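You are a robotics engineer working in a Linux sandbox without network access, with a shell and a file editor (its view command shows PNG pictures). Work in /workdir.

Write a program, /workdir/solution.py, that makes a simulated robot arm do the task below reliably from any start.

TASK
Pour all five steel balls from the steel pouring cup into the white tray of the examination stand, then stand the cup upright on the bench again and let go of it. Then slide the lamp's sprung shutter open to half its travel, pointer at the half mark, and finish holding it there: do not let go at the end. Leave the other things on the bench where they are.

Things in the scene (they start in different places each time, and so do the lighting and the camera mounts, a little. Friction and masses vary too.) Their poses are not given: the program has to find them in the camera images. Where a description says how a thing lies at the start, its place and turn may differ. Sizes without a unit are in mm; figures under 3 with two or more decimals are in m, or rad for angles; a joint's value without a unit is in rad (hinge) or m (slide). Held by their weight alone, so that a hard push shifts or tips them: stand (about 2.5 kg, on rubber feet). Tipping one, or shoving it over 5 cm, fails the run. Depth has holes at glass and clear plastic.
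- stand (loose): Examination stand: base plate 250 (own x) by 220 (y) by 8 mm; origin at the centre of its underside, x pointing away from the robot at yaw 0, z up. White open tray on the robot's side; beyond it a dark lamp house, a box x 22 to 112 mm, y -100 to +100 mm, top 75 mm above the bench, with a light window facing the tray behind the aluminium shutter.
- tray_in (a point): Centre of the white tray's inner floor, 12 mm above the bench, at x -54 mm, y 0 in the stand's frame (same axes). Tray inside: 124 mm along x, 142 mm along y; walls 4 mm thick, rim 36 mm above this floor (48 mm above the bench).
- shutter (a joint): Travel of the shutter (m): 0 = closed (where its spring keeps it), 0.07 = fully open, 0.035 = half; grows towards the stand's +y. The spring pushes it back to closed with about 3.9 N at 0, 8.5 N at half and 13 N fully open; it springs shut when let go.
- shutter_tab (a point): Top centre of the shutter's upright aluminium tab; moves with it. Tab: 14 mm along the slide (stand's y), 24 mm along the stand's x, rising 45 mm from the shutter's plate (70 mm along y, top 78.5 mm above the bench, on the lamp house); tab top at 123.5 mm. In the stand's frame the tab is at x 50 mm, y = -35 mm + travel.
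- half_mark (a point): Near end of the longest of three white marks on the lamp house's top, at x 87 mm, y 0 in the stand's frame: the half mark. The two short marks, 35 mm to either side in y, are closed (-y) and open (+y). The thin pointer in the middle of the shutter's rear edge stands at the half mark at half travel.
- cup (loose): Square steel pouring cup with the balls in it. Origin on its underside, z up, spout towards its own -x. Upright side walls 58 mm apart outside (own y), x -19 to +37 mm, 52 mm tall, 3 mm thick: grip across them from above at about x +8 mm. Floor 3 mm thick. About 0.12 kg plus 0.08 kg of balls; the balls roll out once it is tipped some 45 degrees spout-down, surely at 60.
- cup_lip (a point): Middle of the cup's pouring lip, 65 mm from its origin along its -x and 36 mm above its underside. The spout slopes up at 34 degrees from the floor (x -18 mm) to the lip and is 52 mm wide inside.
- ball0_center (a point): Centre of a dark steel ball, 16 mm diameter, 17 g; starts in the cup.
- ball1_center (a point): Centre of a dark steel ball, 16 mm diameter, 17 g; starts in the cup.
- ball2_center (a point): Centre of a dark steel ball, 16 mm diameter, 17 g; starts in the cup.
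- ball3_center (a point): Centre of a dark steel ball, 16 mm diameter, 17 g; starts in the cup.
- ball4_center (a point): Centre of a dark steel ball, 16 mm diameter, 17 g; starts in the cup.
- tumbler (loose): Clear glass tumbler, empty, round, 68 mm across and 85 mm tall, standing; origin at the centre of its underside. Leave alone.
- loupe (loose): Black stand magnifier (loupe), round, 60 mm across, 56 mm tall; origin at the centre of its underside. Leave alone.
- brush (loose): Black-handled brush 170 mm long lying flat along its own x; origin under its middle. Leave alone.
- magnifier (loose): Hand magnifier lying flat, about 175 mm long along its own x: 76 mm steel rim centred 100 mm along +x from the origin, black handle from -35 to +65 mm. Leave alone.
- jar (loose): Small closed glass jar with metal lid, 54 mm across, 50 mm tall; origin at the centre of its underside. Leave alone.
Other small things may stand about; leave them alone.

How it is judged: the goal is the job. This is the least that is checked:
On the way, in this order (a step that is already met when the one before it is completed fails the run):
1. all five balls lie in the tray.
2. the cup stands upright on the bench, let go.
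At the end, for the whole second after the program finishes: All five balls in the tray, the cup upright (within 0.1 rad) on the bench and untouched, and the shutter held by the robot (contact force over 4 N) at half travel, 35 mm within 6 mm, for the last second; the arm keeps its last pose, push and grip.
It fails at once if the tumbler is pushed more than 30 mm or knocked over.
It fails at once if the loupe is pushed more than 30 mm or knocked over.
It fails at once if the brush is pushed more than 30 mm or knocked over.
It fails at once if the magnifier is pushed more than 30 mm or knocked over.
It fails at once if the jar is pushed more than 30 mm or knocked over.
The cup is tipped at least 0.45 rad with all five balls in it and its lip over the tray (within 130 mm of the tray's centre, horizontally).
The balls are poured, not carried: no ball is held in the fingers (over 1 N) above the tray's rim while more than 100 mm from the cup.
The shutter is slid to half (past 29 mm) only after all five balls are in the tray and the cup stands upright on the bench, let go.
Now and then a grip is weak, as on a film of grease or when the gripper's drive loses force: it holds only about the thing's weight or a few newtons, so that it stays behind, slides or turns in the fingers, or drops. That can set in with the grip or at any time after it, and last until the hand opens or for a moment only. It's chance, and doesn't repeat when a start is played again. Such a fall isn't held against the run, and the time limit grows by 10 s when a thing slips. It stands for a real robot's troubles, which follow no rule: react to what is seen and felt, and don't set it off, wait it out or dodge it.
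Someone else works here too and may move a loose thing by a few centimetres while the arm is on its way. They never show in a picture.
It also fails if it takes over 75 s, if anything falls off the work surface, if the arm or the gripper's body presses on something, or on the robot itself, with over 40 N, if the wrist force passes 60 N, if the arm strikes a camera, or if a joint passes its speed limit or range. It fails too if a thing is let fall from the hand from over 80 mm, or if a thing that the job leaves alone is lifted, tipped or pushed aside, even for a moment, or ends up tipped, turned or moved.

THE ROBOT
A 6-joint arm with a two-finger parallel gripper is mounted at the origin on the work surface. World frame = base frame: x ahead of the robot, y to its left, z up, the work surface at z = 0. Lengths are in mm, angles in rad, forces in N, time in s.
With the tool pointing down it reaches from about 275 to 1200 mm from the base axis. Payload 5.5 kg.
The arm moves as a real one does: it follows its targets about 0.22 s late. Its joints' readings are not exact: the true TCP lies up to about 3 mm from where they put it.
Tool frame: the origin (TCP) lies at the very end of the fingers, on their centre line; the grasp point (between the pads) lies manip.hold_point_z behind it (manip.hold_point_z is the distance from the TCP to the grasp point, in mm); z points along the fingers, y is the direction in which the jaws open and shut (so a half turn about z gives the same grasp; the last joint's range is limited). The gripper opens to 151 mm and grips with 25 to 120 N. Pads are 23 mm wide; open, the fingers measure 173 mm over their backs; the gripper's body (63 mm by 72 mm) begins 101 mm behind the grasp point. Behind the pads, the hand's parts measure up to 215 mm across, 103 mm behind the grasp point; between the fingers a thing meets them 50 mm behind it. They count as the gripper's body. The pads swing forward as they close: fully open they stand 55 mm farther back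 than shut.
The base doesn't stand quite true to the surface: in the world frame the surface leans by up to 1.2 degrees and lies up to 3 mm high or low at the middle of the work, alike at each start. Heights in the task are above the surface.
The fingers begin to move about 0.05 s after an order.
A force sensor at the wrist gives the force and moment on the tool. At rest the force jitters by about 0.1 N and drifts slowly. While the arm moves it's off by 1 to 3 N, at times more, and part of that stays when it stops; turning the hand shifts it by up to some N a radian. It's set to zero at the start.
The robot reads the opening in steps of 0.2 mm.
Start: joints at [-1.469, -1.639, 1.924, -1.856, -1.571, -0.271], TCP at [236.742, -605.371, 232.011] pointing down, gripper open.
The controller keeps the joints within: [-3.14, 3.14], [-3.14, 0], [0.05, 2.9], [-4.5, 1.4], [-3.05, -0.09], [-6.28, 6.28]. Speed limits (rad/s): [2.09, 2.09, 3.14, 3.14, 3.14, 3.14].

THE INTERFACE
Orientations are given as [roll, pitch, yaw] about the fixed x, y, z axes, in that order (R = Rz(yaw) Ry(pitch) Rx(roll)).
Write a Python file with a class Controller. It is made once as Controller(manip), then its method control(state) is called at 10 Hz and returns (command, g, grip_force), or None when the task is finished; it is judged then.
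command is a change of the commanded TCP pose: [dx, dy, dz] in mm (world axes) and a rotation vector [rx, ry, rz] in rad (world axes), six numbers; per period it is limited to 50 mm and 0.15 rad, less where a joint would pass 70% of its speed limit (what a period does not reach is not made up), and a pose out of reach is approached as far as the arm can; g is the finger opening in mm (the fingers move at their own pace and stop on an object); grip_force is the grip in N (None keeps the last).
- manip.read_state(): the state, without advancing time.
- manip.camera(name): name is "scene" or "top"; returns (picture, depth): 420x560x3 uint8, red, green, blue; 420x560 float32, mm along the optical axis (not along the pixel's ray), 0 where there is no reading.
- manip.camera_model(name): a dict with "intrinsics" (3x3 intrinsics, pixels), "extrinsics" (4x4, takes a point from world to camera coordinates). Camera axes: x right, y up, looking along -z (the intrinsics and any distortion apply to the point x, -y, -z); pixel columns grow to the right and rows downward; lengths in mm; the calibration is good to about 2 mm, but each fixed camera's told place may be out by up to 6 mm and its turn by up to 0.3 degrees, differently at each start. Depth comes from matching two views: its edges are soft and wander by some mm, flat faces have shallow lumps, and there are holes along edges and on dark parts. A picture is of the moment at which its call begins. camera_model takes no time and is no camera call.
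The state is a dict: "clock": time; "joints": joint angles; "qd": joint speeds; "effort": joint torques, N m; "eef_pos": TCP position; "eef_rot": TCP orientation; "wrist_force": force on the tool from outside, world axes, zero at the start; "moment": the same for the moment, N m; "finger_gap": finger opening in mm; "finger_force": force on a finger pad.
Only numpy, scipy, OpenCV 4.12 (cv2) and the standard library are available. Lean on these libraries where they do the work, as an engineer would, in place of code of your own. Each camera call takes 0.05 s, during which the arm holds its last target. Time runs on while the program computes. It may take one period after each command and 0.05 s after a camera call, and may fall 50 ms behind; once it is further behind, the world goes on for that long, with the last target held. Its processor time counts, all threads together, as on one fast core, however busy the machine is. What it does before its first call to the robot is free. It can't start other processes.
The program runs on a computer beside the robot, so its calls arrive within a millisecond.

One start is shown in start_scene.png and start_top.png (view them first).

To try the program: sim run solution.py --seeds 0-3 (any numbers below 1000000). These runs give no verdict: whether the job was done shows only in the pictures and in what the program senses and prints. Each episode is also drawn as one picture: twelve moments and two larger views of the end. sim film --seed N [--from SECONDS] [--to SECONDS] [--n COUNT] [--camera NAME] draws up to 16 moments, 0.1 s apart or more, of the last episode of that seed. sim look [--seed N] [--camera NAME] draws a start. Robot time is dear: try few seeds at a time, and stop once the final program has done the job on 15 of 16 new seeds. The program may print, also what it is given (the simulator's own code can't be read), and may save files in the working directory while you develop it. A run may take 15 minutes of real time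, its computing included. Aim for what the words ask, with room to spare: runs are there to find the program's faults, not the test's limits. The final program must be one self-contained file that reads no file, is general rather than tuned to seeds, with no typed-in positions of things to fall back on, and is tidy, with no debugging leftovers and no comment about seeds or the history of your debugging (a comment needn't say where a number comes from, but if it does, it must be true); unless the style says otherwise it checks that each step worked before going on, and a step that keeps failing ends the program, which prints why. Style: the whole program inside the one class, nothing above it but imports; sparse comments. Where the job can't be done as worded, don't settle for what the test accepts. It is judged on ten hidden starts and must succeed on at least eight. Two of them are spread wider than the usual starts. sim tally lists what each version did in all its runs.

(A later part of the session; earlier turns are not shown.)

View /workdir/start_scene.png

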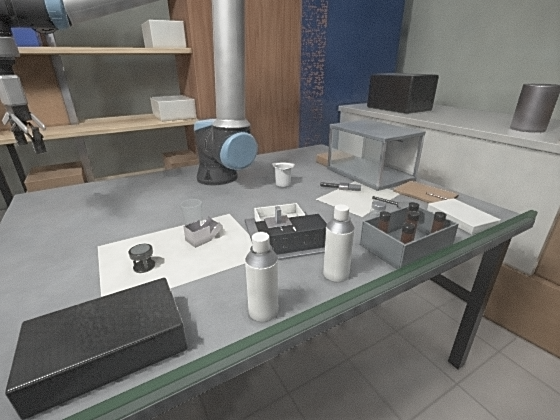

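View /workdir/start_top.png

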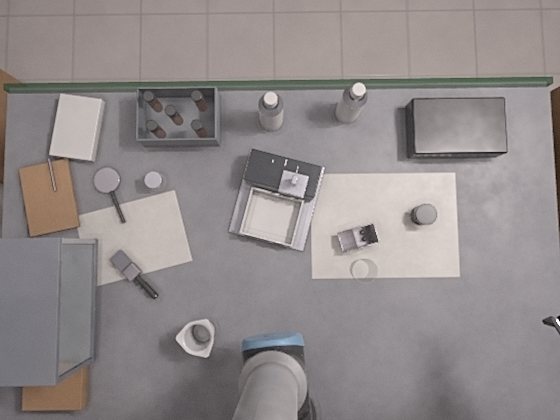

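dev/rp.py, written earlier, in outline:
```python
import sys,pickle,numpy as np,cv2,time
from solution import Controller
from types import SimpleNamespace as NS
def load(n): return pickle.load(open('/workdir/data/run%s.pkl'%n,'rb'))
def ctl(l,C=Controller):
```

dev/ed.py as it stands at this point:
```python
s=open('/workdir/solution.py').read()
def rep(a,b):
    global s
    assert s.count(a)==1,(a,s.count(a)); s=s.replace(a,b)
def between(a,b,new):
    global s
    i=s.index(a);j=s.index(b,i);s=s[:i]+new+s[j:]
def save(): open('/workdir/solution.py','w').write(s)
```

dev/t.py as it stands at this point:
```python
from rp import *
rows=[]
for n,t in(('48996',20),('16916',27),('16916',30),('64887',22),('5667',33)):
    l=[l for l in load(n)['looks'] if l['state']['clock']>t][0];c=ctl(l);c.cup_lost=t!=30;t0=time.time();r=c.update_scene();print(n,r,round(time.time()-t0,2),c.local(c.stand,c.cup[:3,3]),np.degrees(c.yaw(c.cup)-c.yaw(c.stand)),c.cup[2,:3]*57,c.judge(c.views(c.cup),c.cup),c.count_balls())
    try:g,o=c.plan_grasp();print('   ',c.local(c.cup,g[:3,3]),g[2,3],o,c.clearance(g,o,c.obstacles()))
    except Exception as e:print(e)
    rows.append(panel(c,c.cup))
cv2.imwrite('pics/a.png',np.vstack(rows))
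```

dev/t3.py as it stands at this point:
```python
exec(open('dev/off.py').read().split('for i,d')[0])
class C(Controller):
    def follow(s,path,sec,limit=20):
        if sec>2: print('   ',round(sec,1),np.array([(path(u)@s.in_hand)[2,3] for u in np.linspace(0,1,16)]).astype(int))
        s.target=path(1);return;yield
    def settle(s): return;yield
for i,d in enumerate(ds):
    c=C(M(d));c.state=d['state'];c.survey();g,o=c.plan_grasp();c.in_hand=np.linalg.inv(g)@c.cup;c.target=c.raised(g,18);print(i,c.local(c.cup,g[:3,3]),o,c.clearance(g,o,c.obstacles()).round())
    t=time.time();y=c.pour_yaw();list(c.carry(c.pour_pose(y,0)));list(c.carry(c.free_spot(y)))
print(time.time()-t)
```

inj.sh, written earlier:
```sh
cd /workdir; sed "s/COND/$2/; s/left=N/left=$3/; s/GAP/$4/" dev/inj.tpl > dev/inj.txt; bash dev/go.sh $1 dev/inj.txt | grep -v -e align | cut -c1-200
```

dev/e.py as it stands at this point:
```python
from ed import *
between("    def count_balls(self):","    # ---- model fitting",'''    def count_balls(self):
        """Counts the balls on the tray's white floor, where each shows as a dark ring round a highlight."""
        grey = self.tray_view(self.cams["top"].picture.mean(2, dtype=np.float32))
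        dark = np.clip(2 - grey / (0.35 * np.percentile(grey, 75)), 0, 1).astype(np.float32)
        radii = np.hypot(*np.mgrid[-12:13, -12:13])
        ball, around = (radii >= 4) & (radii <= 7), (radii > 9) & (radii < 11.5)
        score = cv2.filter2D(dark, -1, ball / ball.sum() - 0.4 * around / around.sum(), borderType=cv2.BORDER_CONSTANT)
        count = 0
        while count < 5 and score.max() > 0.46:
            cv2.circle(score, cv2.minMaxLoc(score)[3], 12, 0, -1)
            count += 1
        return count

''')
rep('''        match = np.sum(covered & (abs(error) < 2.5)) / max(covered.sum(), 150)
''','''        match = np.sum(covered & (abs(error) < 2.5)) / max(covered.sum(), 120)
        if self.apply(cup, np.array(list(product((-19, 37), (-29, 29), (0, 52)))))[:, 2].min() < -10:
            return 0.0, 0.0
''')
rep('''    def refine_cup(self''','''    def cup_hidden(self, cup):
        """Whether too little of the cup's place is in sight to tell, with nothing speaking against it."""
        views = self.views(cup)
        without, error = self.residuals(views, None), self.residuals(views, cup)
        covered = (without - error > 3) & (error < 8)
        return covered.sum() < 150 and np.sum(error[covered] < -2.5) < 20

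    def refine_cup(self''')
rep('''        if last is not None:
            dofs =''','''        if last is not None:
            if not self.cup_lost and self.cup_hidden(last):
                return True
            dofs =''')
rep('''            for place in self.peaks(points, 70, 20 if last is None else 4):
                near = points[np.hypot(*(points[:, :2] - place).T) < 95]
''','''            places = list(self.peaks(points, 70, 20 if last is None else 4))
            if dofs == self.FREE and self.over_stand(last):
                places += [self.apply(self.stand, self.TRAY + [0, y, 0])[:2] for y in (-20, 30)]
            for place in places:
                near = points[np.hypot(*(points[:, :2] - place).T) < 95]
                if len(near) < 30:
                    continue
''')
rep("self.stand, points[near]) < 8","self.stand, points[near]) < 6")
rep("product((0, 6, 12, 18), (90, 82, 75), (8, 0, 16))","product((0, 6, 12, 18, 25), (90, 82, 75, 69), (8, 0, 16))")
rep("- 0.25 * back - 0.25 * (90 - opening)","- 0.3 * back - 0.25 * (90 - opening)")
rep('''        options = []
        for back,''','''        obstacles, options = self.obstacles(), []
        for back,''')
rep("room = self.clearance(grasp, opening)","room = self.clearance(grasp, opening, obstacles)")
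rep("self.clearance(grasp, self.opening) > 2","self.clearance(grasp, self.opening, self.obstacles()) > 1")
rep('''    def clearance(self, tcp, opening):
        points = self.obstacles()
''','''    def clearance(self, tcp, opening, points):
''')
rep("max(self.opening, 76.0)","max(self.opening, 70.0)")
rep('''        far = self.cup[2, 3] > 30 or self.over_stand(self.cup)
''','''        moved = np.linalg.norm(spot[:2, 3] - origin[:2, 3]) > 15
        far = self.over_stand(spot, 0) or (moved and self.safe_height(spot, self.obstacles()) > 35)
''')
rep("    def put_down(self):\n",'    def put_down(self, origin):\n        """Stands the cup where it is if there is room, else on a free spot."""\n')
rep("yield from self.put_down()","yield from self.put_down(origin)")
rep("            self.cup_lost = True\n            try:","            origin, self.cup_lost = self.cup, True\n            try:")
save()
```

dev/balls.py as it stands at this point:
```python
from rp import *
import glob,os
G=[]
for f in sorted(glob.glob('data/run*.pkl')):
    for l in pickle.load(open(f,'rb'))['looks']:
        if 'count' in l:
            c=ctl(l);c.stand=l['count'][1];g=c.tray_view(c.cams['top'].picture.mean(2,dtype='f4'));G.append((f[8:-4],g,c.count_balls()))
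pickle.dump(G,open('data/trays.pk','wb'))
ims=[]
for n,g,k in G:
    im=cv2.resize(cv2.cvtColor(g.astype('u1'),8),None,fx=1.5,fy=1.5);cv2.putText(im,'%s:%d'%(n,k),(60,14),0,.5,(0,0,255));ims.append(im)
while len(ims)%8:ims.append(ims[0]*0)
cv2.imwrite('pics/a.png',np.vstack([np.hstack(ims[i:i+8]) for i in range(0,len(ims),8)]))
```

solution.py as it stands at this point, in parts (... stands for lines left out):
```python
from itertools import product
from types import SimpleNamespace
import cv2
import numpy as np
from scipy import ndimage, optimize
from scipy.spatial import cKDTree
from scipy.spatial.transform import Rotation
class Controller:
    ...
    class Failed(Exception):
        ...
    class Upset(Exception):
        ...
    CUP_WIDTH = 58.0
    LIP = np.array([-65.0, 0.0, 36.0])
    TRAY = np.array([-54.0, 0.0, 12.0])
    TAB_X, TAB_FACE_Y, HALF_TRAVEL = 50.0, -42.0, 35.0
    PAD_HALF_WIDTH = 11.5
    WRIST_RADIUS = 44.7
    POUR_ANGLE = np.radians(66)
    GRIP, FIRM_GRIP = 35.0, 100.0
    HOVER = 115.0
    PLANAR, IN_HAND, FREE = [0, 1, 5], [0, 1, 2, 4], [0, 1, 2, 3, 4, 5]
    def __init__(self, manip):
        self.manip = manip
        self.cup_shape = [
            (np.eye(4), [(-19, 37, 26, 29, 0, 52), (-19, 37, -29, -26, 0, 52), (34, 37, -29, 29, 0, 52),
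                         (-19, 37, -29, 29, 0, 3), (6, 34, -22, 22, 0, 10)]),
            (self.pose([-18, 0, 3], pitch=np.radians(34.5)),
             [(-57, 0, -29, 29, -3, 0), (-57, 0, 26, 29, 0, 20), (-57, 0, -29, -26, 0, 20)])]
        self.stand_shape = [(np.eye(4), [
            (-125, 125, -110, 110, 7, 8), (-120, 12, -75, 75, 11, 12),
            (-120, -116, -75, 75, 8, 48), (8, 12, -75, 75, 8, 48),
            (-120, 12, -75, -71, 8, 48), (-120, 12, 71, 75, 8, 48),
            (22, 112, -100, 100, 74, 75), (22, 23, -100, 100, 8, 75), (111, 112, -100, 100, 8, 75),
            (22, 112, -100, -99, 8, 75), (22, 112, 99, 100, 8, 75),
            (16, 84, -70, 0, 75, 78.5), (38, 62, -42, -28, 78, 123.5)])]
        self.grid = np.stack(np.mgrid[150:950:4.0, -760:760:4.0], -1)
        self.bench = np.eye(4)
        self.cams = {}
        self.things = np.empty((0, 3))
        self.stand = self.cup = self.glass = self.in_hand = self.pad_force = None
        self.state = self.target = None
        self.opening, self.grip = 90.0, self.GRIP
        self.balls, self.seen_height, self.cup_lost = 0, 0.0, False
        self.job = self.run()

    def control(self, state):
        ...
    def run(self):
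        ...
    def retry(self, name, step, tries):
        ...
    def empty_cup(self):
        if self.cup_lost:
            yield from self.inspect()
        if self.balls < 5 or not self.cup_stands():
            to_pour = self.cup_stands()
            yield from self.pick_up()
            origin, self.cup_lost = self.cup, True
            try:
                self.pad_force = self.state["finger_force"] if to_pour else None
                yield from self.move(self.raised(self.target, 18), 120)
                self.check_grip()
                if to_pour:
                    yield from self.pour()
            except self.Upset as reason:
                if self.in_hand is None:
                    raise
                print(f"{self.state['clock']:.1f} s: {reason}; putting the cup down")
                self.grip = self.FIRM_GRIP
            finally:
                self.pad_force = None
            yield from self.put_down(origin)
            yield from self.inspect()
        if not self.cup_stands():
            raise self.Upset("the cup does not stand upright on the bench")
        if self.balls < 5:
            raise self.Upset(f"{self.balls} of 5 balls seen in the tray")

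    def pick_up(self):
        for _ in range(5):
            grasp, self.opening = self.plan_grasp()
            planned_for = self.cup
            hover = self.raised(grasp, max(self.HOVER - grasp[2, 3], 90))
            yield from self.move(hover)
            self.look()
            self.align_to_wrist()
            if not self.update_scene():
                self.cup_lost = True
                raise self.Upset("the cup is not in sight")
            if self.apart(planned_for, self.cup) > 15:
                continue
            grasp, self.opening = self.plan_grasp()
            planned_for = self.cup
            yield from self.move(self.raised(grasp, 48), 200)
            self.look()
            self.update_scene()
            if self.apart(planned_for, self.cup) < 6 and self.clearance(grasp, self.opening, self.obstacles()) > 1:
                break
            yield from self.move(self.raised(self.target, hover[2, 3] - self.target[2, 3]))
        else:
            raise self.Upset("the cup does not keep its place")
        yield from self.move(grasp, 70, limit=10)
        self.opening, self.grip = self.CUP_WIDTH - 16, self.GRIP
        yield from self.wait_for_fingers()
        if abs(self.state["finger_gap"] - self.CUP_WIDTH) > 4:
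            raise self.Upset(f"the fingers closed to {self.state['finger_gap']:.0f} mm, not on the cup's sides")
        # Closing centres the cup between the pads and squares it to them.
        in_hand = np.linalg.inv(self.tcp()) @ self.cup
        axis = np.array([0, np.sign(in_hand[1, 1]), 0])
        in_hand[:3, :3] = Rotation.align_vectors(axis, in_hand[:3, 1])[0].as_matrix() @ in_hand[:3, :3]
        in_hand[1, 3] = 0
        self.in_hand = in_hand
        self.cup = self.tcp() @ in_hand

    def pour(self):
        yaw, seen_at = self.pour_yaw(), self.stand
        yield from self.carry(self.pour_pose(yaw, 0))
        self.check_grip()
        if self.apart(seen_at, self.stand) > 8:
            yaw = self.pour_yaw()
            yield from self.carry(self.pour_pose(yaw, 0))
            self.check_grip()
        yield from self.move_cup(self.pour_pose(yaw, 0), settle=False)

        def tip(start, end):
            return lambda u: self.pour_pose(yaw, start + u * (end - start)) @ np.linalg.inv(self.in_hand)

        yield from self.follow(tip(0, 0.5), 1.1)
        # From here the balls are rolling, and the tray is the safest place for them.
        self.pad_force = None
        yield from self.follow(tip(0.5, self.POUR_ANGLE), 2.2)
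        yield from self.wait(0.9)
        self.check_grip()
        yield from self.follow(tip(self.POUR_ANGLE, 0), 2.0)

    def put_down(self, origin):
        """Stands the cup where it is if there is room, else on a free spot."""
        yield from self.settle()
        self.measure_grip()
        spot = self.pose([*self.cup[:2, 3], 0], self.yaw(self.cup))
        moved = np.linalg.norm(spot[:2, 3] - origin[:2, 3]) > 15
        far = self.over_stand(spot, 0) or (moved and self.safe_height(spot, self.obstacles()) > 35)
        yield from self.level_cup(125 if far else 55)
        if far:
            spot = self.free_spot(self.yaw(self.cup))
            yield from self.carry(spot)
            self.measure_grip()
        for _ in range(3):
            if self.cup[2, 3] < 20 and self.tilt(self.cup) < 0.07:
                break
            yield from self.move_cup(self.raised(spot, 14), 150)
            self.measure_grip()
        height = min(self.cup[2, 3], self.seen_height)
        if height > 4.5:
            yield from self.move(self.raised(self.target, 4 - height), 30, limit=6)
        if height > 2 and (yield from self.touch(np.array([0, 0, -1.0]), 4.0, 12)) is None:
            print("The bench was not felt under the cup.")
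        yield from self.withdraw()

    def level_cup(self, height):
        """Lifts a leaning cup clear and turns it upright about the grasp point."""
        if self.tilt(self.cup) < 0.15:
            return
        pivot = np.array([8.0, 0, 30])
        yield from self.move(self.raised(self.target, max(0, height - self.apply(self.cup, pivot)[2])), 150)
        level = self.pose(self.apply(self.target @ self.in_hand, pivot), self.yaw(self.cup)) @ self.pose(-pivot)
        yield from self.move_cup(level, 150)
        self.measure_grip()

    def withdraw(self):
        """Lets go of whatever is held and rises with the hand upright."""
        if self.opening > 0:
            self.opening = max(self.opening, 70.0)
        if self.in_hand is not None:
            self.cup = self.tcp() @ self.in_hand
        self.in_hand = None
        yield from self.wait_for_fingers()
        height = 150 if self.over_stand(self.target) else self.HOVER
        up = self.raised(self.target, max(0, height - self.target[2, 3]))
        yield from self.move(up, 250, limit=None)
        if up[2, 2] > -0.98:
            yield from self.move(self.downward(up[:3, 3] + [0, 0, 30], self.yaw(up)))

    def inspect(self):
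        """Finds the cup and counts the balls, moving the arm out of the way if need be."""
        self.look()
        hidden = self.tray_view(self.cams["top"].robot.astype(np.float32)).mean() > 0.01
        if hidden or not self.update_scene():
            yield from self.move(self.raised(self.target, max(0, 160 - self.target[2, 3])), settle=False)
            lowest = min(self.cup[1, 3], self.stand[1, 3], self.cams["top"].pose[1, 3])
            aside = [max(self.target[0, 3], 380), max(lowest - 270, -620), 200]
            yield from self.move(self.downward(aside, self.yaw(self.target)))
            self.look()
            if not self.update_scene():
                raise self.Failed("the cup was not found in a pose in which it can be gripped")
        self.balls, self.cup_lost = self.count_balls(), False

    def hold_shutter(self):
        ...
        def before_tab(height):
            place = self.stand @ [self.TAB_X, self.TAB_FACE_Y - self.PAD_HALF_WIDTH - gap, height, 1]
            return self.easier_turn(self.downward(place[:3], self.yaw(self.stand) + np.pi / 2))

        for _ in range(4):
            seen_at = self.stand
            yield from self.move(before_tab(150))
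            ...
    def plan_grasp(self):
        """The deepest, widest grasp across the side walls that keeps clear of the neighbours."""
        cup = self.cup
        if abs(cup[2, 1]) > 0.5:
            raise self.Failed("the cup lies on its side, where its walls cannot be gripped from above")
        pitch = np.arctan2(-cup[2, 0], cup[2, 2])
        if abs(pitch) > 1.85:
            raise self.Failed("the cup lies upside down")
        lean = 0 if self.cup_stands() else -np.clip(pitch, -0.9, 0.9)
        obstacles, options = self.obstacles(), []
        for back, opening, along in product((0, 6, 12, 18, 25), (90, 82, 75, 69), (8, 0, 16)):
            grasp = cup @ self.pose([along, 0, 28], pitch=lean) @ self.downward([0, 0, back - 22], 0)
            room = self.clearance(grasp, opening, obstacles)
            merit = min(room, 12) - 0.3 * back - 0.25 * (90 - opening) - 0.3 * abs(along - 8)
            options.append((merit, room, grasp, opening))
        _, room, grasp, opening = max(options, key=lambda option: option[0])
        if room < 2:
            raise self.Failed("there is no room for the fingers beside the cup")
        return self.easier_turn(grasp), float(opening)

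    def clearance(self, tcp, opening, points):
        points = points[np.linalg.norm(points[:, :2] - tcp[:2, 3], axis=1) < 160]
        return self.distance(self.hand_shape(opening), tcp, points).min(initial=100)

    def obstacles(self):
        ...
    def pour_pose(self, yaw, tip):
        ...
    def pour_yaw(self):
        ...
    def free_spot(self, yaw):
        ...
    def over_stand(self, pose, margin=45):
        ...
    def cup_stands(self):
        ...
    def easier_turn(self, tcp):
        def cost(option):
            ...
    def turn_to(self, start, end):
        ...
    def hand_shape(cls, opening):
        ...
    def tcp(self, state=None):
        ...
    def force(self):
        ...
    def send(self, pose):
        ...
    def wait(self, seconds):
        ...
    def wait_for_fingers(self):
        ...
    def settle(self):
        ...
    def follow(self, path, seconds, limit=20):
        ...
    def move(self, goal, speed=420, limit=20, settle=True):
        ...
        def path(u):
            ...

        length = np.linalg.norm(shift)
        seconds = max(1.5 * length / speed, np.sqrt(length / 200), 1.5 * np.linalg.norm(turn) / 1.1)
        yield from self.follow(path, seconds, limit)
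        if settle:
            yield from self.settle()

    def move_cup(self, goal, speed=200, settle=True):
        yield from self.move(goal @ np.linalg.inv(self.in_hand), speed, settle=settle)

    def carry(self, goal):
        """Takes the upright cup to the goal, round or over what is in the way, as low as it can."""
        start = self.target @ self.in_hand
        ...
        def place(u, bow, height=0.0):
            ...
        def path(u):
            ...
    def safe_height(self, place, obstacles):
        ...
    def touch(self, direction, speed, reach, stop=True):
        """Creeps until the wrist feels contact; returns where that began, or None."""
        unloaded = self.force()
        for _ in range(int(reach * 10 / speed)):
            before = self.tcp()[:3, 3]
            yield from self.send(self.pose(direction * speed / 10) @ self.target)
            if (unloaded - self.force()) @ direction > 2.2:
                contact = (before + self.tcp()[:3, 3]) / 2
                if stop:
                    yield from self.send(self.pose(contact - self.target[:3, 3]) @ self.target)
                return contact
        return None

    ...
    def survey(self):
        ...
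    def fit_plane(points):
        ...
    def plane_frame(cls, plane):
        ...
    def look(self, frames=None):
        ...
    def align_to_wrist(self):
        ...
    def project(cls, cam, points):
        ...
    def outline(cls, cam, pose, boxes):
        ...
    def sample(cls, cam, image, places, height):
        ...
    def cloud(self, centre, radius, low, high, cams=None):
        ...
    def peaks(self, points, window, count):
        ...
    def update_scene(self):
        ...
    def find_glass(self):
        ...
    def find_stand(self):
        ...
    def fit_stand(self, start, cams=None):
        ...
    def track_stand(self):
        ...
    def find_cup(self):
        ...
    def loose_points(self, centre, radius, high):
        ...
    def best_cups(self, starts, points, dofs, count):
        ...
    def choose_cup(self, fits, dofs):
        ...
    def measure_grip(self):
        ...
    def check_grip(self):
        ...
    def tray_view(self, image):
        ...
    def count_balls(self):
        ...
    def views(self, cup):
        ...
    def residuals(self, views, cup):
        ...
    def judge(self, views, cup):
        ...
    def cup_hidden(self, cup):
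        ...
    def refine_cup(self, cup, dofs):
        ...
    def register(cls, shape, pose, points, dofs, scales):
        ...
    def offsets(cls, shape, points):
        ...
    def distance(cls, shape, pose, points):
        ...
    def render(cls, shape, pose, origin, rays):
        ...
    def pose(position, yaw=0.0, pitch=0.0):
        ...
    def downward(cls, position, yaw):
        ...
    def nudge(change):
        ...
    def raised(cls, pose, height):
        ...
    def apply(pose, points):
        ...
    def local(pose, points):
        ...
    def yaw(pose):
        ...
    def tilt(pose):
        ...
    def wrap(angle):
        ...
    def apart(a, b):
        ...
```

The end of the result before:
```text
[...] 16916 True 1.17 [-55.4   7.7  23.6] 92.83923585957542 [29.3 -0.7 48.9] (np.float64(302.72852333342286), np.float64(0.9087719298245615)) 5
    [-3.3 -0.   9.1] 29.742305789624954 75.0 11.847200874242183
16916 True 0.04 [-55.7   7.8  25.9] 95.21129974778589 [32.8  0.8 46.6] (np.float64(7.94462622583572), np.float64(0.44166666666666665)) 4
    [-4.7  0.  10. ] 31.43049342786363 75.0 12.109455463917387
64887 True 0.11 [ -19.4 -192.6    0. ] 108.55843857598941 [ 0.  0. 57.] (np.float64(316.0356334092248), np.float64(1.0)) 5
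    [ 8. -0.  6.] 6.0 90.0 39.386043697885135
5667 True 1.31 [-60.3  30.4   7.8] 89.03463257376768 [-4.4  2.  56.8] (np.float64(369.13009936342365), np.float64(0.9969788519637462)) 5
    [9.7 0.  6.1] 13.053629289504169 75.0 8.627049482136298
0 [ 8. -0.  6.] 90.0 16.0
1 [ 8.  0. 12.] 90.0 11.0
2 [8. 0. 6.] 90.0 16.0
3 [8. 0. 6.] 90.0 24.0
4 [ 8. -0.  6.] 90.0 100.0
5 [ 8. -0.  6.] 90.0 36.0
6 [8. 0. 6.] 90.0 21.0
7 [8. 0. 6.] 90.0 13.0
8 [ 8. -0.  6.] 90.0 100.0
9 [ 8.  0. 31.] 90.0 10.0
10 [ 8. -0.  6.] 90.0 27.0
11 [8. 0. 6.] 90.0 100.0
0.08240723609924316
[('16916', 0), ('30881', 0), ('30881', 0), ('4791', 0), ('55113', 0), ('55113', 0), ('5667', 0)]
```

```bash
cd /workdir; cat > dev/t4.py <<'E'
from rp import *
l=[l for l in load('48996')['looks'] if l['state']['clock']>20][0];c=ctl(l);c.cup_lost=True;c.update_scene()
O=c.obstacles()
for back,o in((6,75),(25,69)):
    g=c.cup@c.pose([8,0,28])@c.downward([0,0,back-22],0);d=c.distance(c.hand_shape(o),g,O);k=np.argsort(d)[:4];print(d[k],k,len(c.things),c.local(c.stand,O[k]),c.local(g,O[k]))
E
python3 dev/t4.py
```

```text
[3.6 3.9 4.3 5.1] [25081 25082 25083 25084] 23710 [[ 8. 37. 48.]
 [ 8. 45. 48.]
 [ 8. 53. 48.]
 [ 8. 61. 48.]] [[  9.6 -52.1 -26.1]
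 [  1.6 -52.4 -26.3]
 [ -6.4 -52.8 -26.6]
 [-14.3 -53.1 -26.9]]
[6.7 7.  7.3 7.9] [25081 25082 25083 25084] 23710 [[ 8. 37. 48.]
 [ 8. 45. 48.]
 [ 8. 53. 48.]
 [ 8. 61. 48.]] [[  9.6 -52.1  -7.1]
 [  1.6 -52.4  -7.3]
 [ -6.4 -52.8  -7.6]
 [-14.3 -53.1  -7.9]]
```

```bash
cd /workdir; cat > dev/e.py <<'E'
from ed import *
between("            merit = min(room, 12)","        return self.easier_turn(grasp)",'''            cost = 0.2 * back + 0.006 * back ** 2 + 0.25 * (90 - opening) + 0.3 * abs(along - 8)
            if room > 2:
                options.append((min(room, 12) + min(room, 6) - cost, grasp, opening))
        if not options:
            raise self.Failed("there is no room for the fingers beside the cup")
        _, grasp, opening = max(options, key=lambda option: option[0])
''')
save()
E
python3 dev/e.py; export OMP_NUM_THREADS=1;python3 dev/t.py | grep '^  ';python3 dev/t3.py | grep '^9'; bash dev/inj.sh 22 "tip>62" 4 62;  bash dev/inj.sh 24 "tip>25" 4 62; bash dev/inj.sh 26 "tip>48" 4 62
```

```text
    [ 8.5 -0.  12. ] 21.800530139262953 69.0 6.637097576060697
    [-3.3 -0.   9.1] 29.742305789624954 75.0 11.847200874242183
    [-4.7  0.  10. ] 31.43049342786363 75.0 12.109455463917387
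    [ 8. -0.  6.] 6.0 90.0 39.386043697885135
    [ 9.2  0.  12. ] 19.049804853511304 69.0 11.623797558311189
9 [8. 0. 6.] 69.0 8.0
seed 22: ran (45.05 s, 1.95 s of it while the program computed)
  peaks (forces smoothed over 0.04 s; joint_speed as a share of its limit): {'wrist_N': 9.05, 'joint_speed': 0.4}
  printed:
    run 8084
    0.6 True cup [ 605.1 -269.6    0. ] 12 tilt 0 m 1.00 d False glass [ 450. -212.] stand [491. -17.]
    3.2 True cup [ 613.4 -270.8    0. ] 12 tilt 0 m 1.00 d 0.8 glass [ 459.  -212.9] stand [499.4 -17.7]
    4.5 True cup [ 613.3 -270.6    0. ] 12 tilt 0 m 1.00 d 0.5 glass [ 459.  -212.9] stand [499.9 -18.5]
    6.3 grasped [8. 0. 6.] 90.0 50 57.408 39.11612927913666 [-0.1 -0.1  3.4]
    7.1 grip  [ 0.8 -0.9 -0.1] pitch 0.2 m 0.99 z 17 ff 39
    10.8 grip  [-1.7 -3.9 -2.1] pitch -0.5 m 0.99 z 68 ff 39
    14.1 INJECT [439.9  43.9  86.6] 62
    14.7 s, pouring and standing the cup down: the cup fell from the fingers
    21.4 True cup [452.8   9.7  12.1] 94 tilt 2 m 0.98 d 111.0 glass [ 458. -216.] stand [499.9 -18.1]
    21.4 balls 5
    23.4 True cup [450.4   7.7  12.1] 94 tilt 2 m 0.46 d 0.0 glass [ 458. -216.] stand [497.4 -19.2]
    24.6 True cup [450.4   7.7  12.1] 94 tilt 2 m 0.22 d 0.0 glass [ 458. -216.] stand [497.5 -20.8]
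    26.4 grasped [ 8.4  0.  12. ] 69.0 7 57.216 37.4463951587677 [-1.   0.5  6.1]
    The cup cannot be made out in the hand; going by the fingers.
    27.3 grip  [1.2 0.8 0.6] pitch -0.7 m 0.55 z 29 ff 37
    The cup cannot be made out in the hand; going by the fingers.
    27.5 grip  [1.9 1.  4.1] pitch -4.1 m 0.47 z 30 ff 37
    30.6 grip  [ 1.1 -0.7 -1.5] pitch 0.8 m 0.97 z 35 ff 38
    31.6 grip  [ 2.3 -1.5 -1.6] pitch -0.0 m 1.00 z 14 ff 38
    33.8 touch 4.4 [0.1 0.6 1.5]
    35.5 True cup [ 293.4 -267.4    0. ] 95 tilt 0 m 0.99 d 2.9 glass [ 458. -216.] stand [497.5 -19.8]
    35.5 balls 5
    41.2 touch 13.5 [ 0.3 -2.6 -0.2]
    43.6 held [-0.8 -8.7 -2.7]
    Done: five balls in the tray, cup standing, shutter held at half travel.
seed 22 drawn, picture: /workdir/pics/film_44_22.png
1 run
seed 24: stopped at 60.83 s: the program stopped with an error, or used up its computing time (60.83 s, 5.13 s of it while the program computed)
  peaks (forces smoothed over 0.04 s; joint_speed as a share of its limit): {'wrist_N': 44.98, 'joint_speed': 0.4}; upsets: ['stand was moved 35 mm at 8.0 s']
  printed:
    Traceback (most recent call last):
      File "/workdir/dev/traced.py", line 996, in control
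        r=super().control(st)
      File "/workdir/dev/traced.py", line 963, in control
        r=super().control(st)
      File "/workdir/dev/traced.py", line 63, in control
        return next(self.job), self.opening, self.grip
               ~~~~^^^^^^^^^^
      File "/workdir/dev/traced.py", line 74, in run
        yield from self.retry("pouring and standing the cup down", self.empty_cup, 5)
      File "/workdir/dev/traced.py", line 81, in retry
        yield from step()
      File "/workdir/dev/traced.py", line 90, in empty_cup
        yield from self.inspect()
      File "/workdir/dev/traced.py", line 232, in inspect
        self.balls, self.cup_lost = self.count_balls(), False
                                    ~~~~~~~~~~~~~~~~^^
      File "/workdir/dev/traced.py", line 983, in count_balls
        r=super().count_balls(); s.L['looks'][-1]['count']=(r,s.stand); s.p('balls',r); s.dump(); return r
                                                                                        ~~~~~~^^
      File "/workdir/dev/traced.py", line 959, in dump
        _pk.dump(s.L,open('/workdir/data/run%03d.pkl'%s.id,'wb'))
        ~~~~~~~~^^^^^^^^^^^^^^^^^^^^^^^^^^^^^^^^^^^^^^^^^^^^^^^^^
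    OSError: [Errno 27] File too large
    run 40892
    0.6 True cup [ 471.7 -275.4    0. ] 94 tilt 0 m 0.98 d False glass [ 586. -228.] stand [496.3  28.1]
    2.8 True cup [ 474.7 -286.     0. ] 95 tilt 0 m 0.97 d 1.2 glass [ 586. -236.] stand [499.   18.2]
    4.1 True cup [ 474.3 -284.8    0. ] 95 tilt 0 m 0.99 d 1.4 glass [ 586. -236.] stand [498.6  18.4]
    5.8 grasped [ 8. -0.  6.] 75.0 12 57.408 38.34243893623352 [-0.8  0.8  6.1]
    6.7 grip  [-0.4  0.4  0.6] pitch 0.6 m 0.97 z 17 ff 38
    10.1 grip  [-1.1  1.9 -0.7] pitch -1.2 m 0.96 z 68 ff 38
    11.9 grip  [-2.8 -0.9 -2.8] pitch 1.6 m 1.00 z 98 ff 38
    13.4 INJECT [411.9  83.8  67.6] 25
    14.0 s, pouring and standing the cup down: the cup fell from the fingers
    20.4 True cup [411.9  10.9  23.8] 94 tilt 30 m 0.96 d 86.3 glass [ 586. -236.] stand [467.3   4.6]
    20.4 balls 5
    22.3 True cup [412.2  12.7  23.8] 94 tilt 30 m 0.38 d 0.0 glass [ 590. -236.] stand [467.4   6.5]
    23.5 True cup [412.2  12.7  23.8] 94 tilt 30 m 0.52 d 0.0 glass [ 590. -236.] stand [468.    6.7]
    25.3 grasped [-3.   0.   8.9] 75.0 12 58.176 35.297762551699634 [-0.8  0.3  5.2]
    The cup cannot be made out in the hand; going by the fingers.
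    26.2 grip  [ 2.9 -1.5 -1.3] pitch -4.4 m 0.63 z 41 ff 37
    The cup cannot be made out in the hand; going by the fingers.
    26.4 grip  [ 0.4 -1.8 -2.3] pitch -3.3 m 0.44 z 41 ff 37
    29.0 grip SLIP [ 3.8  0.7 -1.7] pitch -7.7 m 0.98 z 93 ff 37
    31.3 grip  [-3.5  1.9 -3.6] pitch 5.5 m 0.99 z 35 ff 109
    32.3 grip  [-1.7  2.2 -2.4] pitch 1.9 m 1.00 z 16 ff 110
    32.8 s, pouring and standing the cup down: the hand met something
    36.9 True cup [ 417.1 -235.9    3.9] 100 tilt 17 m 0.99 d 22.4 glass [ 590. -236.] stand [467.4   6.6]
    36.9 balls 2
    38.2 True cup [ 413.  -236.2    4.2] 101 tilt 19 m 1.00 d 5.2 glass [ 586. -236.] stand [465.5   4.4]
    39.4 True cup [ 412.9 -237.4    4. ] 102 tilt 19 m 0.99 d 1.9 glass [ 586. -236.] stand [465.6   4.3]
    41.3 grasped [0.8 0.  7.2] 90.0 58 57.408 36.13652765750885 [-0.2  0.6  3.2]
    42.2 grip  [-1.4  3.5  0. ] pitch 0.3 m 0.99 z 21 ff 37
    42.4 grip  [1.9 2.  1.3] pitch -2.0 m 0.97 z 22 ff 37
    44.0 grip  [ 0.5  3.  -0.2] pitch 0.7 m 1.00 z 25 ff 37
    44.8 grip  [1.3 2.7 0.8] pitch -0.7 m 1.00 z 14 ff 37
    45.3 s, pouring and standing the cup down: the hand met something
    49.0 True cup [ 408.7 -227.3    3.2] 101 tilt 16 m 0.99 d 23.2 glass [ 586. -236.] stand [466.    4.9]
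    49.0 balls 2
    50.2 True cup [ 409.6 -229.1    3.1] 102 tilt 15 m 0.97 d 2.4 glass [ 586. -236.] stand [466.6   4. ]
    51.5 True cup [ 409.  -226.3    3.4] 101 tilt 17 m 0.99 d 3.4 glass [ 586. -236.] stand [466.4   4.1]
    53.4 grasped [ 2.2 -0.   6.8] 90.0 62 57.408 35.94115197658539 [-0.2  0.4  3.8]
    54.3 grip  [-3.7  2.1 -1.9] pitch 3.4 m 0.98 z 21 ff 43
    54.5 grip  [-3.7  2.6 -1.2] pitch 1.9 m 0.99 z 21 ff 43
    56.1 grip  [-2.   2.4 -1.2] pitch 0.8 m 1.00 z 25 ff 43
    56.9 grip  [-2.   2.3 -1.3] pitch 1.8 m 0.99 z 15 ff 44
    57.4 s, pouring and standing the cup down: the hand met something
    60.8 True cup [ 409.1 -224.5    2.8] 103 tilt 15 m 0.99 d 20.0 glass [ 586. -236.] stand [466.9   4.5]
    60.8 balls 2
seed 24 drawn, picture: /workdir/pics/film_45_24.png
1 run
seed 26: ran (46.33 s, 2.23 s of it while the program computed)
  peaks (forces smoothed over 0.04 s; joint_speed as a share of its limit): {'wrist_N': 10.59, 'joint_speed': 0.54}
  printed:
    run 47165
    0.6 True cup [ 541.7 -401.     0. ] -111 tilt 0 m 0.99 d False glass [ 426. -204.] stand [570.8 143.9]
    2.8 True cup [ 545.5 -406.     0. ] -111 tilt 0 m 0.99 d 1.0 glass [ 430. -208.] stand [574.1 138. ]
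    4.0 True cup [ 545.4 -406.1    0. ] -110 tilt 0 m 0.99 d 0.9 glass [ 430. -208.] stand [573.7 138. ]
    5.8 grasped [8. 0. 6.] 90.0 100 57.408 38.89164984226227 [-0.2  0.1  3.5]
    6.7 grip  [ 1.4 -0.3  0.9] pitch -0.4 m 0.96 z 17 ff 38
    11.1 grip  [-5.1 -1.5  1.3] pitch -1.4 m 0.98 z 68 ff 39
    13.8 INJECT [511.2 205.7  73.6] 49
    14.3 s, pouring and standing the cup down: the cup fell from the fingers
    21.8 True cup [518.  162.5   9.7] 95 tilt 2 m 1.00 d 108.1 glass [ 430. -208.] stand [573.9 137.6]
    21.8 balls 5
    24.1 True cup [519.4 165.3   9.4] 95 tilt 4 m 1.00 d 3.5 glass [ 434. -204.] stand [576.  143.2]
    25.2 True cup [520.  164.1   9.5] 93 tilt 5 m 0.99 d 3.0 glass [ 434. -204.] stand [575.9 143.3]
    27.0 grasped [ 8.7 -0.  12. ] 82.0 7 57.792 36.186421470483765 [-1.7 -0.1  8.4]
    27.8 grip  [ 2.4 -2.4  1.8] pitch -3.1 m 0.99 z 26 ff 37
    28.0 grip  [ 2.5 -2.3  2.3] pitch -3.3 m 0.99 z 27 ff 37
    31.9 grip  [ 4.3 -2.5 -1.3] pitch -0.1 m 0.95 z 35 ff 37
    32.8 grip  [ 6.1 -2.5  0.1] pitch -2.1 m 0.97 z 14 ff 37
    34.7 touch 3.3 [-0.3  1.1  4.3]
    36.4 True cup [ 284.  -274.5    0. ] 96 tilt 0 m 0.98 d 8.4 glass [ 434. -204.] stand [576.1 143.5]
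    36.4 balls 5
    42.6 touch 13.4 [-0.1 -4.3 -0.9]
    44.9 held [-1.1 -8.6 -1.2]
    Done: five balls in the tray, cup standing, shutter held at half travel.
seed 26 drawn, picture: /workdir/pics/film_46_26.png
1 run
```

```bash
cd /workdir; rm data/run40892.pkl; sed -i 's/\[-25:\]/[-21:]/' dev/wrap.txt; cat > dev/e.py <<'E'
from ed import *
rep("0.25 * (90 - opening)","0.02 * (90 - opening) ** 2")
between("    def level_cup(self","    def withdraw",'''    def level_cup(self, height):
        """Turns a leaning cup upright: about its back edge if the spout is down, so that no ball rolls out."""
        if self.tilt(self.cup) < 0.15:
            return
        if self.cup[2, 0] > 0:
            pivot, rise = np.array([37.0, 0, 0]), 10
        else:
            pivot, rise = np.array([8.0, 0, 30]), 0
            yield from self.move(self.raised(self.target, max(0, height - self.apply(self.cup, pivot)[2])), 150)
        level = self.pose(self.apply(self.target @ self.in_hand, pivot), self.yaw(self.cup)) @ self.pose(-pivot)
        yield from self.move_cup(self.raised(level, rise), 150)
        self.measure_grip()

''')
between("            try:\n                self.pad_force","            yield from self.put_down",'''            if to_pour:
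                yield from self.pour_while_grip_holds()
''')
rep('''    def pour(self):
''','''    def pour_while_grip_holds(self):
        self.pad_force = self.state["finger_force"]
        try:
            yield from self.pour()
        except self.Upset as reason:
            if self.in_hand is None:
                raise
            print(f"{self.state['clock']:.1f} s: {reason}; putting the cup down")
            self.grip = self.FIRM_GRIP
        finally:
            self.pad_force = None

    def pour(self):
        yield from self.move(self.raised(self.target, 18), 120)
        self.check_grip()
''')
save()
E
python3 dev/e.py; OMP_NUM_THREADS=1 python3 dev/t3.py | grep -v '^ '; bash dev/inj.sh 24 "tip>25" 4 62;  bash dev/inj.sh 27 "d<25+65" 4 62
```

```text
0 [ 8. -0.  6.] 90.0 16.0
1 [ 8.  0. 12.] 90.0 11.0
2 [8. 0. 6.] 90.0 16.0
3 [8. 0. 6.] 90.0 24.0
4 [ 8. -0.  6.] 90.0 100.0
5 [ 8. -0.  6.] 90.0 36.0
6 [8. 0. 6.] 90.0 21.0
7 [8. 0. 6.] 90.0 13.0
8 [ 8. -0.  6.] 90.0 100.0
9 [ 8.  0. 24.] 90.0 8.0
10 [ 8. -0.  6.] 90.0 27.0
11 [8. 0. 6.] 90.0 100.0
0.07997560501098633
seed 24: ran (76.88 s, 2.68 s of it while the program computed)
  peaks (forces smoothed over 0.04 s; joint_speed as a share of its limit): {'wrist_N': 15.05, 'joint_speed': 0.4}; upsets: ['stand was moved 35 mm at 8.1 s']
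  printed:
    run 9391
    0.6 True cup [ 471.7 -275.4    0. ] 94 tilt 0 m 0.98 d False glass [ 586. -228.] stand [496.3  28.1]
    2.9 True cup [ 474.4 -285.7    0. ] 95 tilt 0 m 0.99 d 0.6 glass [ 586. -236.] stand [498.2  17.3]
    4.1 True cup [ 474.  -284.5    0. ] 96 tilt 0 m 0.99 d 1.6 glass [ 586. -236.] stand [498.4  18.1]
    6.0 grasped [0. 0. 6.] 82.0 11 57.408 38.2307231426239 [-0.4  0.1  4.3]
    6.8 grip  [-2.1  1.6  0.8] pitch 1.1 m 1.00 z 17 ff 38
    10.2 grip  [-3.1  1.9 -0.9] pitch -0.1 m 1.00 z 68 ff 38
    12.0 grip  [-2.6  0.7 -1.2] pitch -0.4 m 1.00 z 98 ff 38
    13.5 INJECT [411.6  82.7  67.6] 25
    14.1 s, pouring and standing the cup down: the cup fell from the fingers
    20.9 True cup [412.7  14.4  23.6] 87 tilt 30 m 0.93 d 82.4 glass [ 586. -236.] stand [466.8   3.6]
    20.9 balls 5
    22.7 True cup [414.1  17.1  23.6] 87 tilt 30 m 0.34 d 0.0 glass [ 590. -236.] stand [467.6   6.8]
    23.9 True cup [414.1  17.1  23.6] 87 tilt 30 m 0.41 d 0.0 glass [ 590. -236.] stand [468.2   6.5]
    25.9 grasped [-2.9 -0.   8.9] 82.0 9 57.6 35.75536251068115 [-0.8  0.8  4.9]
    The cup cannot be made out in the hand; going by the fingers.
    26.1 grip  [11.3 -5.5 -2.2] pitch -9.7 m 0.08 z 24 ff 36
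    27.6 grip SLIP [ 8.6 -0.6 -7.3] pitch -12.2 m 0.99 z 44 ff 45
    30.3 grip  [-2.5  0.3 -2.4] pitch 3.9 m 1.00 z 35 ff 110
    31.3 grip  [-0.8 -0.4 -2.8] pitch 2.3 m 1.00 z 14 ff 110
    34.1 touch 7.0 [-1.2  1.2  6.9]
    37.4 True cup [ 414.8 -233.2    0. ] 86 tilt 0 m 0.99 d 1.8 glass [ 590. -236.] stand [468.4   6.1]
    37.4 balls 3
    37.3 s, pouring and standing the cup down: 3 of 5 balls seen in the tray
    38.8 True cup [ 414.1 -235.2    0. ] 87 tilt 0 m 0.99 d 0.7 glass [ 586. -236.] stand [467.1   3.2]
    40.1 True cup [ 414.3 -235.     0. ] 87 tilt 0 m 0.97 d 0.4 glass [ 586. -236.] stand [467.2   3.5]
    42.0 grasped [ 8. -0.  6.] 90.0 60 57.408 38.04989397525787 [0.3 0.2 3.1]
    42.1 s: the cup is felt to shift in the fingers; putting the cup down
    42.6 grip  [-3.   0.8 -6.9] pitch 1.1 m 0.98 z 4 ff 106
    44.3 True cup [ 413.8 -235.2    0. ] 88 tilt 0 m 0.97 d 4.4 glass [ 586. -236.] stand [466.7   2.9]
    44.3 balls 3
    44.2 s, pouring and standing the cup down: 3 of 5 balls seen in the tray
    45.5 True cup [ 414.9 -235.8    0. ] 89 tilt 0 m 0.98 d 1.8 glass [ 586. -236.] stand [466.7   4.1]
    46.8 True cup [ 414.6 -235.2    0. ] 87 tilt 0 m 0.97 d 2.4 glass [ 586. -236.] stand [467.   4.]
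    48.7 grasped [8. 0. 6.] 90.0 59 57.6 37.7748566865921 [-0.1  0.1  3.8]
    49.6 grip  [-3.6  0.3 -2.8] pitch 2.6 m 0.99 z 17 ff 37
    52.3 grip  [-1.5  1.5  0.3] pitch -1.6 m 1.00 z 68 ff 37
    56.8 grip  [1.7 0.8 2.6] pitch -0.1 m 0.98 z 91 ff 37
    59.4 grip  [-0.4  0.9 -1.5] pitch 0.7 m 0.98 z 68 ff 37
    62.1 grip  [-3.   1.8 -3.2] pitch 2.6 m 0.95 z 35 ff 37
    63.0 grip  [-1.8  0.3 -2.7] pitch 1.3 m 0.96 z 14 ff 37
    65.8 touch 7.2 [-1.   1.2  7.4]
    67.5 True cup [ 414.3 -236.9    0. ] 90 tilt 0 m 0.99 d 2.7 glass [ 586. -236.] stand [466.7   4.2]
    67.5 balls 5
    73.1 touch 14.2 [-0.2 -3.6 -0.9]
    75.5 held [-0.9 -8.4 -1.8]
    Done: five balls in the tray, cup standing, shutter held at half travel.
seed 24 drawn, picture: /workdir/pics/film_47_24.png
1 run
seed 27: ran (45.34 s, 2.84 s of it while the program computed)
  peaks (forces smoothed over 0.04 s; joint_speed as a share of its limit): {'wrist_N': 27.85, 'joint_speed': 0.45}; upsets: ['stand was moved 32 mm at 2.4 s']
  printed:
    run 55513
    0.5 True cup [ 432.3 -119.5    0. ] 93 tilt 0 m 0.99 d False glass [ 526. -372.] stand [487.2  82.4]
    3.3 True cup [ 431.8 -120.9    0. ] 93 tilt 0 m 1.00 d 1.3 glass [ 526. -376.] stand [460.3  97.9]
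    4.5 True cup [ 430.4 -121.7    0. ] 93 tilt 0 m 0.98 d 1.7 glass [ 526. -376.] stand [460.4  96.7]
    6.4 grasped [ 8. -0.  6.] 90.0 79 57.408 37.672850489616394 [ 0.1 -0.1  3.9]
    7.3 grip  [-1.1  1.3 -1. ] pitch 2.0 m 0.99 z 17 ff 37
    8.9 INJECT [381.6  31.9  68.2] 0
    9.0 s: the cup is felt to shift in the fingers; putting the cup down
    9.5 s, pouring and standing the cup down: the cup fell from the fingers
    15.0 True cup [383.9 140.2  13.9] 84 tilt 4 m 0.99 d 63.5 glass [ 526. -376.] stand [460.6  96.7]
    15.0 balls 5
    17.2 True cup [383.7 141.   12.3] 86 tilt 2 m 1.00 d 4.2 glass [ 526. -376.] stand [461.4  98.7]
    18.5 True cup [381.7 142.4  13.7] 85 tilt 6 m 1.00 d 4.9 glass [ 526. -376.] stand [461.7  98.6]
    20.4 grasped [7.9 0.  6. ] 90.0 5 61.824000000000005 34.32018215671633 [-13.    1.9  18.5]
    20.6 grip  [ 0.4 -2.8 -0.5] pitch 0.2 m 1.00 z 14 ff 34
    21.0 s, pouring and standing the cup down: the hand met something
    25.2 True cup [387.4 143.8  15.7] 84 tilt 6 m 0.98 d 6.7 glass [ 526. -376.] stand [470.3  96.9]
    25.2 balls 5
    27.5 True cup [389.5 142.7  12.9] 87 tilt 2 m 0.98 d 6.8 glass [ 530. -376.] stand [473.3  97.4]
    28.7 True cup [389.8 143.2  14.6] 85 tilt 4 m 0.99 d 3.6 glass [ 530. -376.] stand [473.8  97. ]
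    30.6 s, pouring and standing the cup down: the fingers closed to 62 mm, not on the cup's sides
    33.4 True cup [390.2 144.7  13.4] 88 tilt 4 m 0.99 d 4.5 glass [ 530. -376.] stand [477.5  96.9]
    34.5 True cup [391.4 143.2  15.9] 85 tilt 6 m 0.99 d 5.1 glass [ 530. -376.] stand [477.   97.1]
    36.4 s, pouring and standing the cup down: the fingers closed to 63 mm, not on the cup's sides
    39.2 True cup [391.7 142.5  15.5] 87 tilt 5 m 0.96 d 3.0 glass [ 530. -376.] stand [478.9  95.7]
    40.3 True cup [392.7 144.1  16. ] 87 tilt 6 m 0.96 d 3.1 glass [ 530. -376.] stand [478.5  95.2]
    42.2 s, pouring and standing the cup down: the fingers closed to 62 mm, not on the cup's sides
    Stopped: pouring and standing the cup down went wrong 5 times
seed 27 drawn, picture: /workdir/pics/film_48_27.png
1 run
```

```bash
cd /workdir; cat > dev/e.py <<'E'
from ed import *
rep('''        points = points[np.linalg.norm(points[:, :2] - tcp[:2, 3], axis=1) < 160]
        return self.distance(self.hand_shape(opening), tcp, points).min(initial=100)
''','''        """Least distance from the points to the hand as it closes on the cup."""
        points = points[np.linalg.norm(points[:, :2] - tcp[:2, 3], axis=1) < 160]
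        sweep = [part for gap in np.linspace(opening, self.CUP_WIDTH, 3) for part in self.hand_shape(gap)]
        return self.distance(sweep, tcp, points).min(initial=100)
''')
rep("(0, 6, 12, 18, 25)","(0, 6, 12, 18, 24, 29)")
rep('''        obstacles, options = self.obstacles(), []
''','''        obstacles, options = self.obstacles(), []
        obstacles = obstacles[np.linalg.norm(obstacles[:, :2] - cup[:2, 3], axis=1) < 130]
''')
rep('''            yield from self.put_down(origin)
''','''            yield from self.put_down(origin)
''')
rep('''    def put_down(self, origin):
        """Stands''','''    def put_down(self, origin):
        for _ in range(3):
            try:
                yield from self.lower_cup(origin)
            except self.Upset as reason:
                if self.in_hand is None:
                    raise
                print(f"{self.state['clock']:.1f} s, putting the cup down: {reason}")
            else:
                yield from self.withdraw()
                return
        raise self.Failed("the cup could not be put down")

    def lower_cup(self, origin):
        """Stands''')
rep('''under the cup.")
        yield from self.withdraw()
''','''under the cup.")
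''')
rep('''        self.pad_force = self.state["finger_force"]
''','''        self.pad_force = max(self.state["finger_force"], 0.7 * self.GRIP)
''')
rep("@ direction > 2.2","@ direction > 1.9")
rep("            yield from self.move(hover)\n","            yield from self.travel(hover)\n")
rep("yield from self.move(before_tab(150))","yield from self.travel(before_tab(150))")
rep('''            yield from self.move(self.raised(self.target, max(0, 160 - self.target[2, 3])), settle=False)
''','')
rep("yield from self.move(self.downward(aside,","yield from self.travel(self.downward(aside,")
rep('''    def move_cup(self''','''    def travel(self, goal):
        """Moves the empty hand over the top of whatever stands on the way."""
        obstacles = self.obstacles()
        line = np.linspace(self.target[:2, 3], goal[:2, 3], 30)
        height = obstacles[cKDTree(line).query(obstacles[:, :2])[0] < 90, 2].max(initial=0) + 20
        if self.target[2, 3] < height:
            yield from self.move(self.raised(self.target, height - self.target[2, 3]), settle=False)
        if goal[2, 3] < height:
            yield from self.move(self.raised(goal, height - goal[2, 3]), settle=False)
        yield from self.move(goal)

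    def move_cup(self''')
save()
E
python3 dev/e.py; export OMP_NUM_THREADS=1; python3 dev/t3.py | grep -v '^ '; cat > dev/t4.py <<'E'
from rp import *
import glob
S=[]
for f in sorted(glob.glob('data/run*.pkl')):
    L=pickle.load(open(f,'rb'))['looks'];o=[]
    for l in L:
        if l['stand'] is None: continue
        c=ctl(l);T,s=c.fit_stand(c.stand);o.append(s)
    if o:print(f,round(min(o)),round(o[-1]),c.local(c.stand,T[:3,3]))
l=[l for l in load('55513')['looks'] if l['state']['clock']>24][0];c=ctl(l);c.cup_lost=True;c.update_scene();t=time.time();g,o=c.plan_grasp();print(time.time()-t,c.local(c.stand,c.cup[:3,3]),c.local(c.cup,g[:3,3]),o,c.clearance(g,o,c.obstacles()))
E
python3 dev/t4.py
```

```text
0 [ 8. -0.  6.] 90.0 16.0
1 [ 8.  0. 24.] 90.0 15.0
2 [8. 0. 6.] 90.0 16.0
3 [8. 0. 6.] 90.0 24.0
4 [ 8. -0.  6.] 90.0 100.0
5 [ 8. -0.  6.] 90.0 33.0
6 [8. 0. 6.] 90.0 21.0
7 [8. 0. 6.] 90.0 13.0
8 [ 8. -0.  6.] 90.0 100.0
9 [ 8.  0. 30.] 90.0 10.0
10 [ 8. -0.  6.] 90.0 27.0
11 [8. 0. 6.] 90.0 100.0
0.08226275444030762
data/run000.pkl 473 569 [-0.4 -0.2  0. ]
data/run12332.pkl 1230 1280 [ 0.2 -0.4  0. ]
data/run148.pkl 704 704 [0.3 1.  0. ]
data/run16916.pkl 991 1198 [-0.8 -0.1  0. ]
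data/run17396.pkl 420 563 [-0.2  0.2  0. ]
data/run18937.pkl 605 718 [ 0.5 -0.6  0. ]
data/run30881.pkl 494 660 [ 0.8 -0.   0. ]
data/run33364.pkl 768 768 [-0.1  0.7  0. ]
data/run38094.pkl 663 663 [-0.2 -0.5  0. ]
data/run38448.pkl 1495 1511 [-0.1  0.   0. ]
data/run39973.pkl 720 728 [-0.7  0.2  0. ]
data/run40747.pkl 1244 1244 [-0.  -0.3  0. ]
data/run45511.pkl 661 661 [-0.1  0.5  0. ]
data/run46523.pkl 696 696 [-0.5 -1.2  0. ]
data/run47165.pkl 518 629 [ 0.6 -0.2  0. ]
data/run4791.pkl 708 708 [-0.5 -0.6  0. ]
data/run48996.pkl 1383 1495 [0.7 1.2 0. ]
data/run51801.pkl 491 655 [ 0.2 -0.3  0. ]
data/run55113.pkl 490 658 [ 0.6 -0.6  0. ]
data/run55513.pkl 1125 1281 [2.3 0.2 0. ]
data/run5667.pkl 1138 1246 [ 0.7 -0.8  0. ]
data/run58683.pkl 699 704 [0.3 0.4 0. ]
data/run60482.pkl 474 544 [0.4 0.  0. ]
data/run62459.pkl 652 669 [-0.2 -0.5  0. ]
data/run63067.pkl 574 574 [-0.2 -0.5  0. ]
data/run64887.pkl 602 705 [-0.2 -0.6  0. ]
data/run8084.pkl 699 699 [ 0.6 -0.1  0. ]
data/run9391.pkl 650 650 [0.3 1.2 0. ]
0.03799629211425781 [-87.1  38.6  15.9] [ 8.8  0.  35. ] 90.0 9.621018661036494
```

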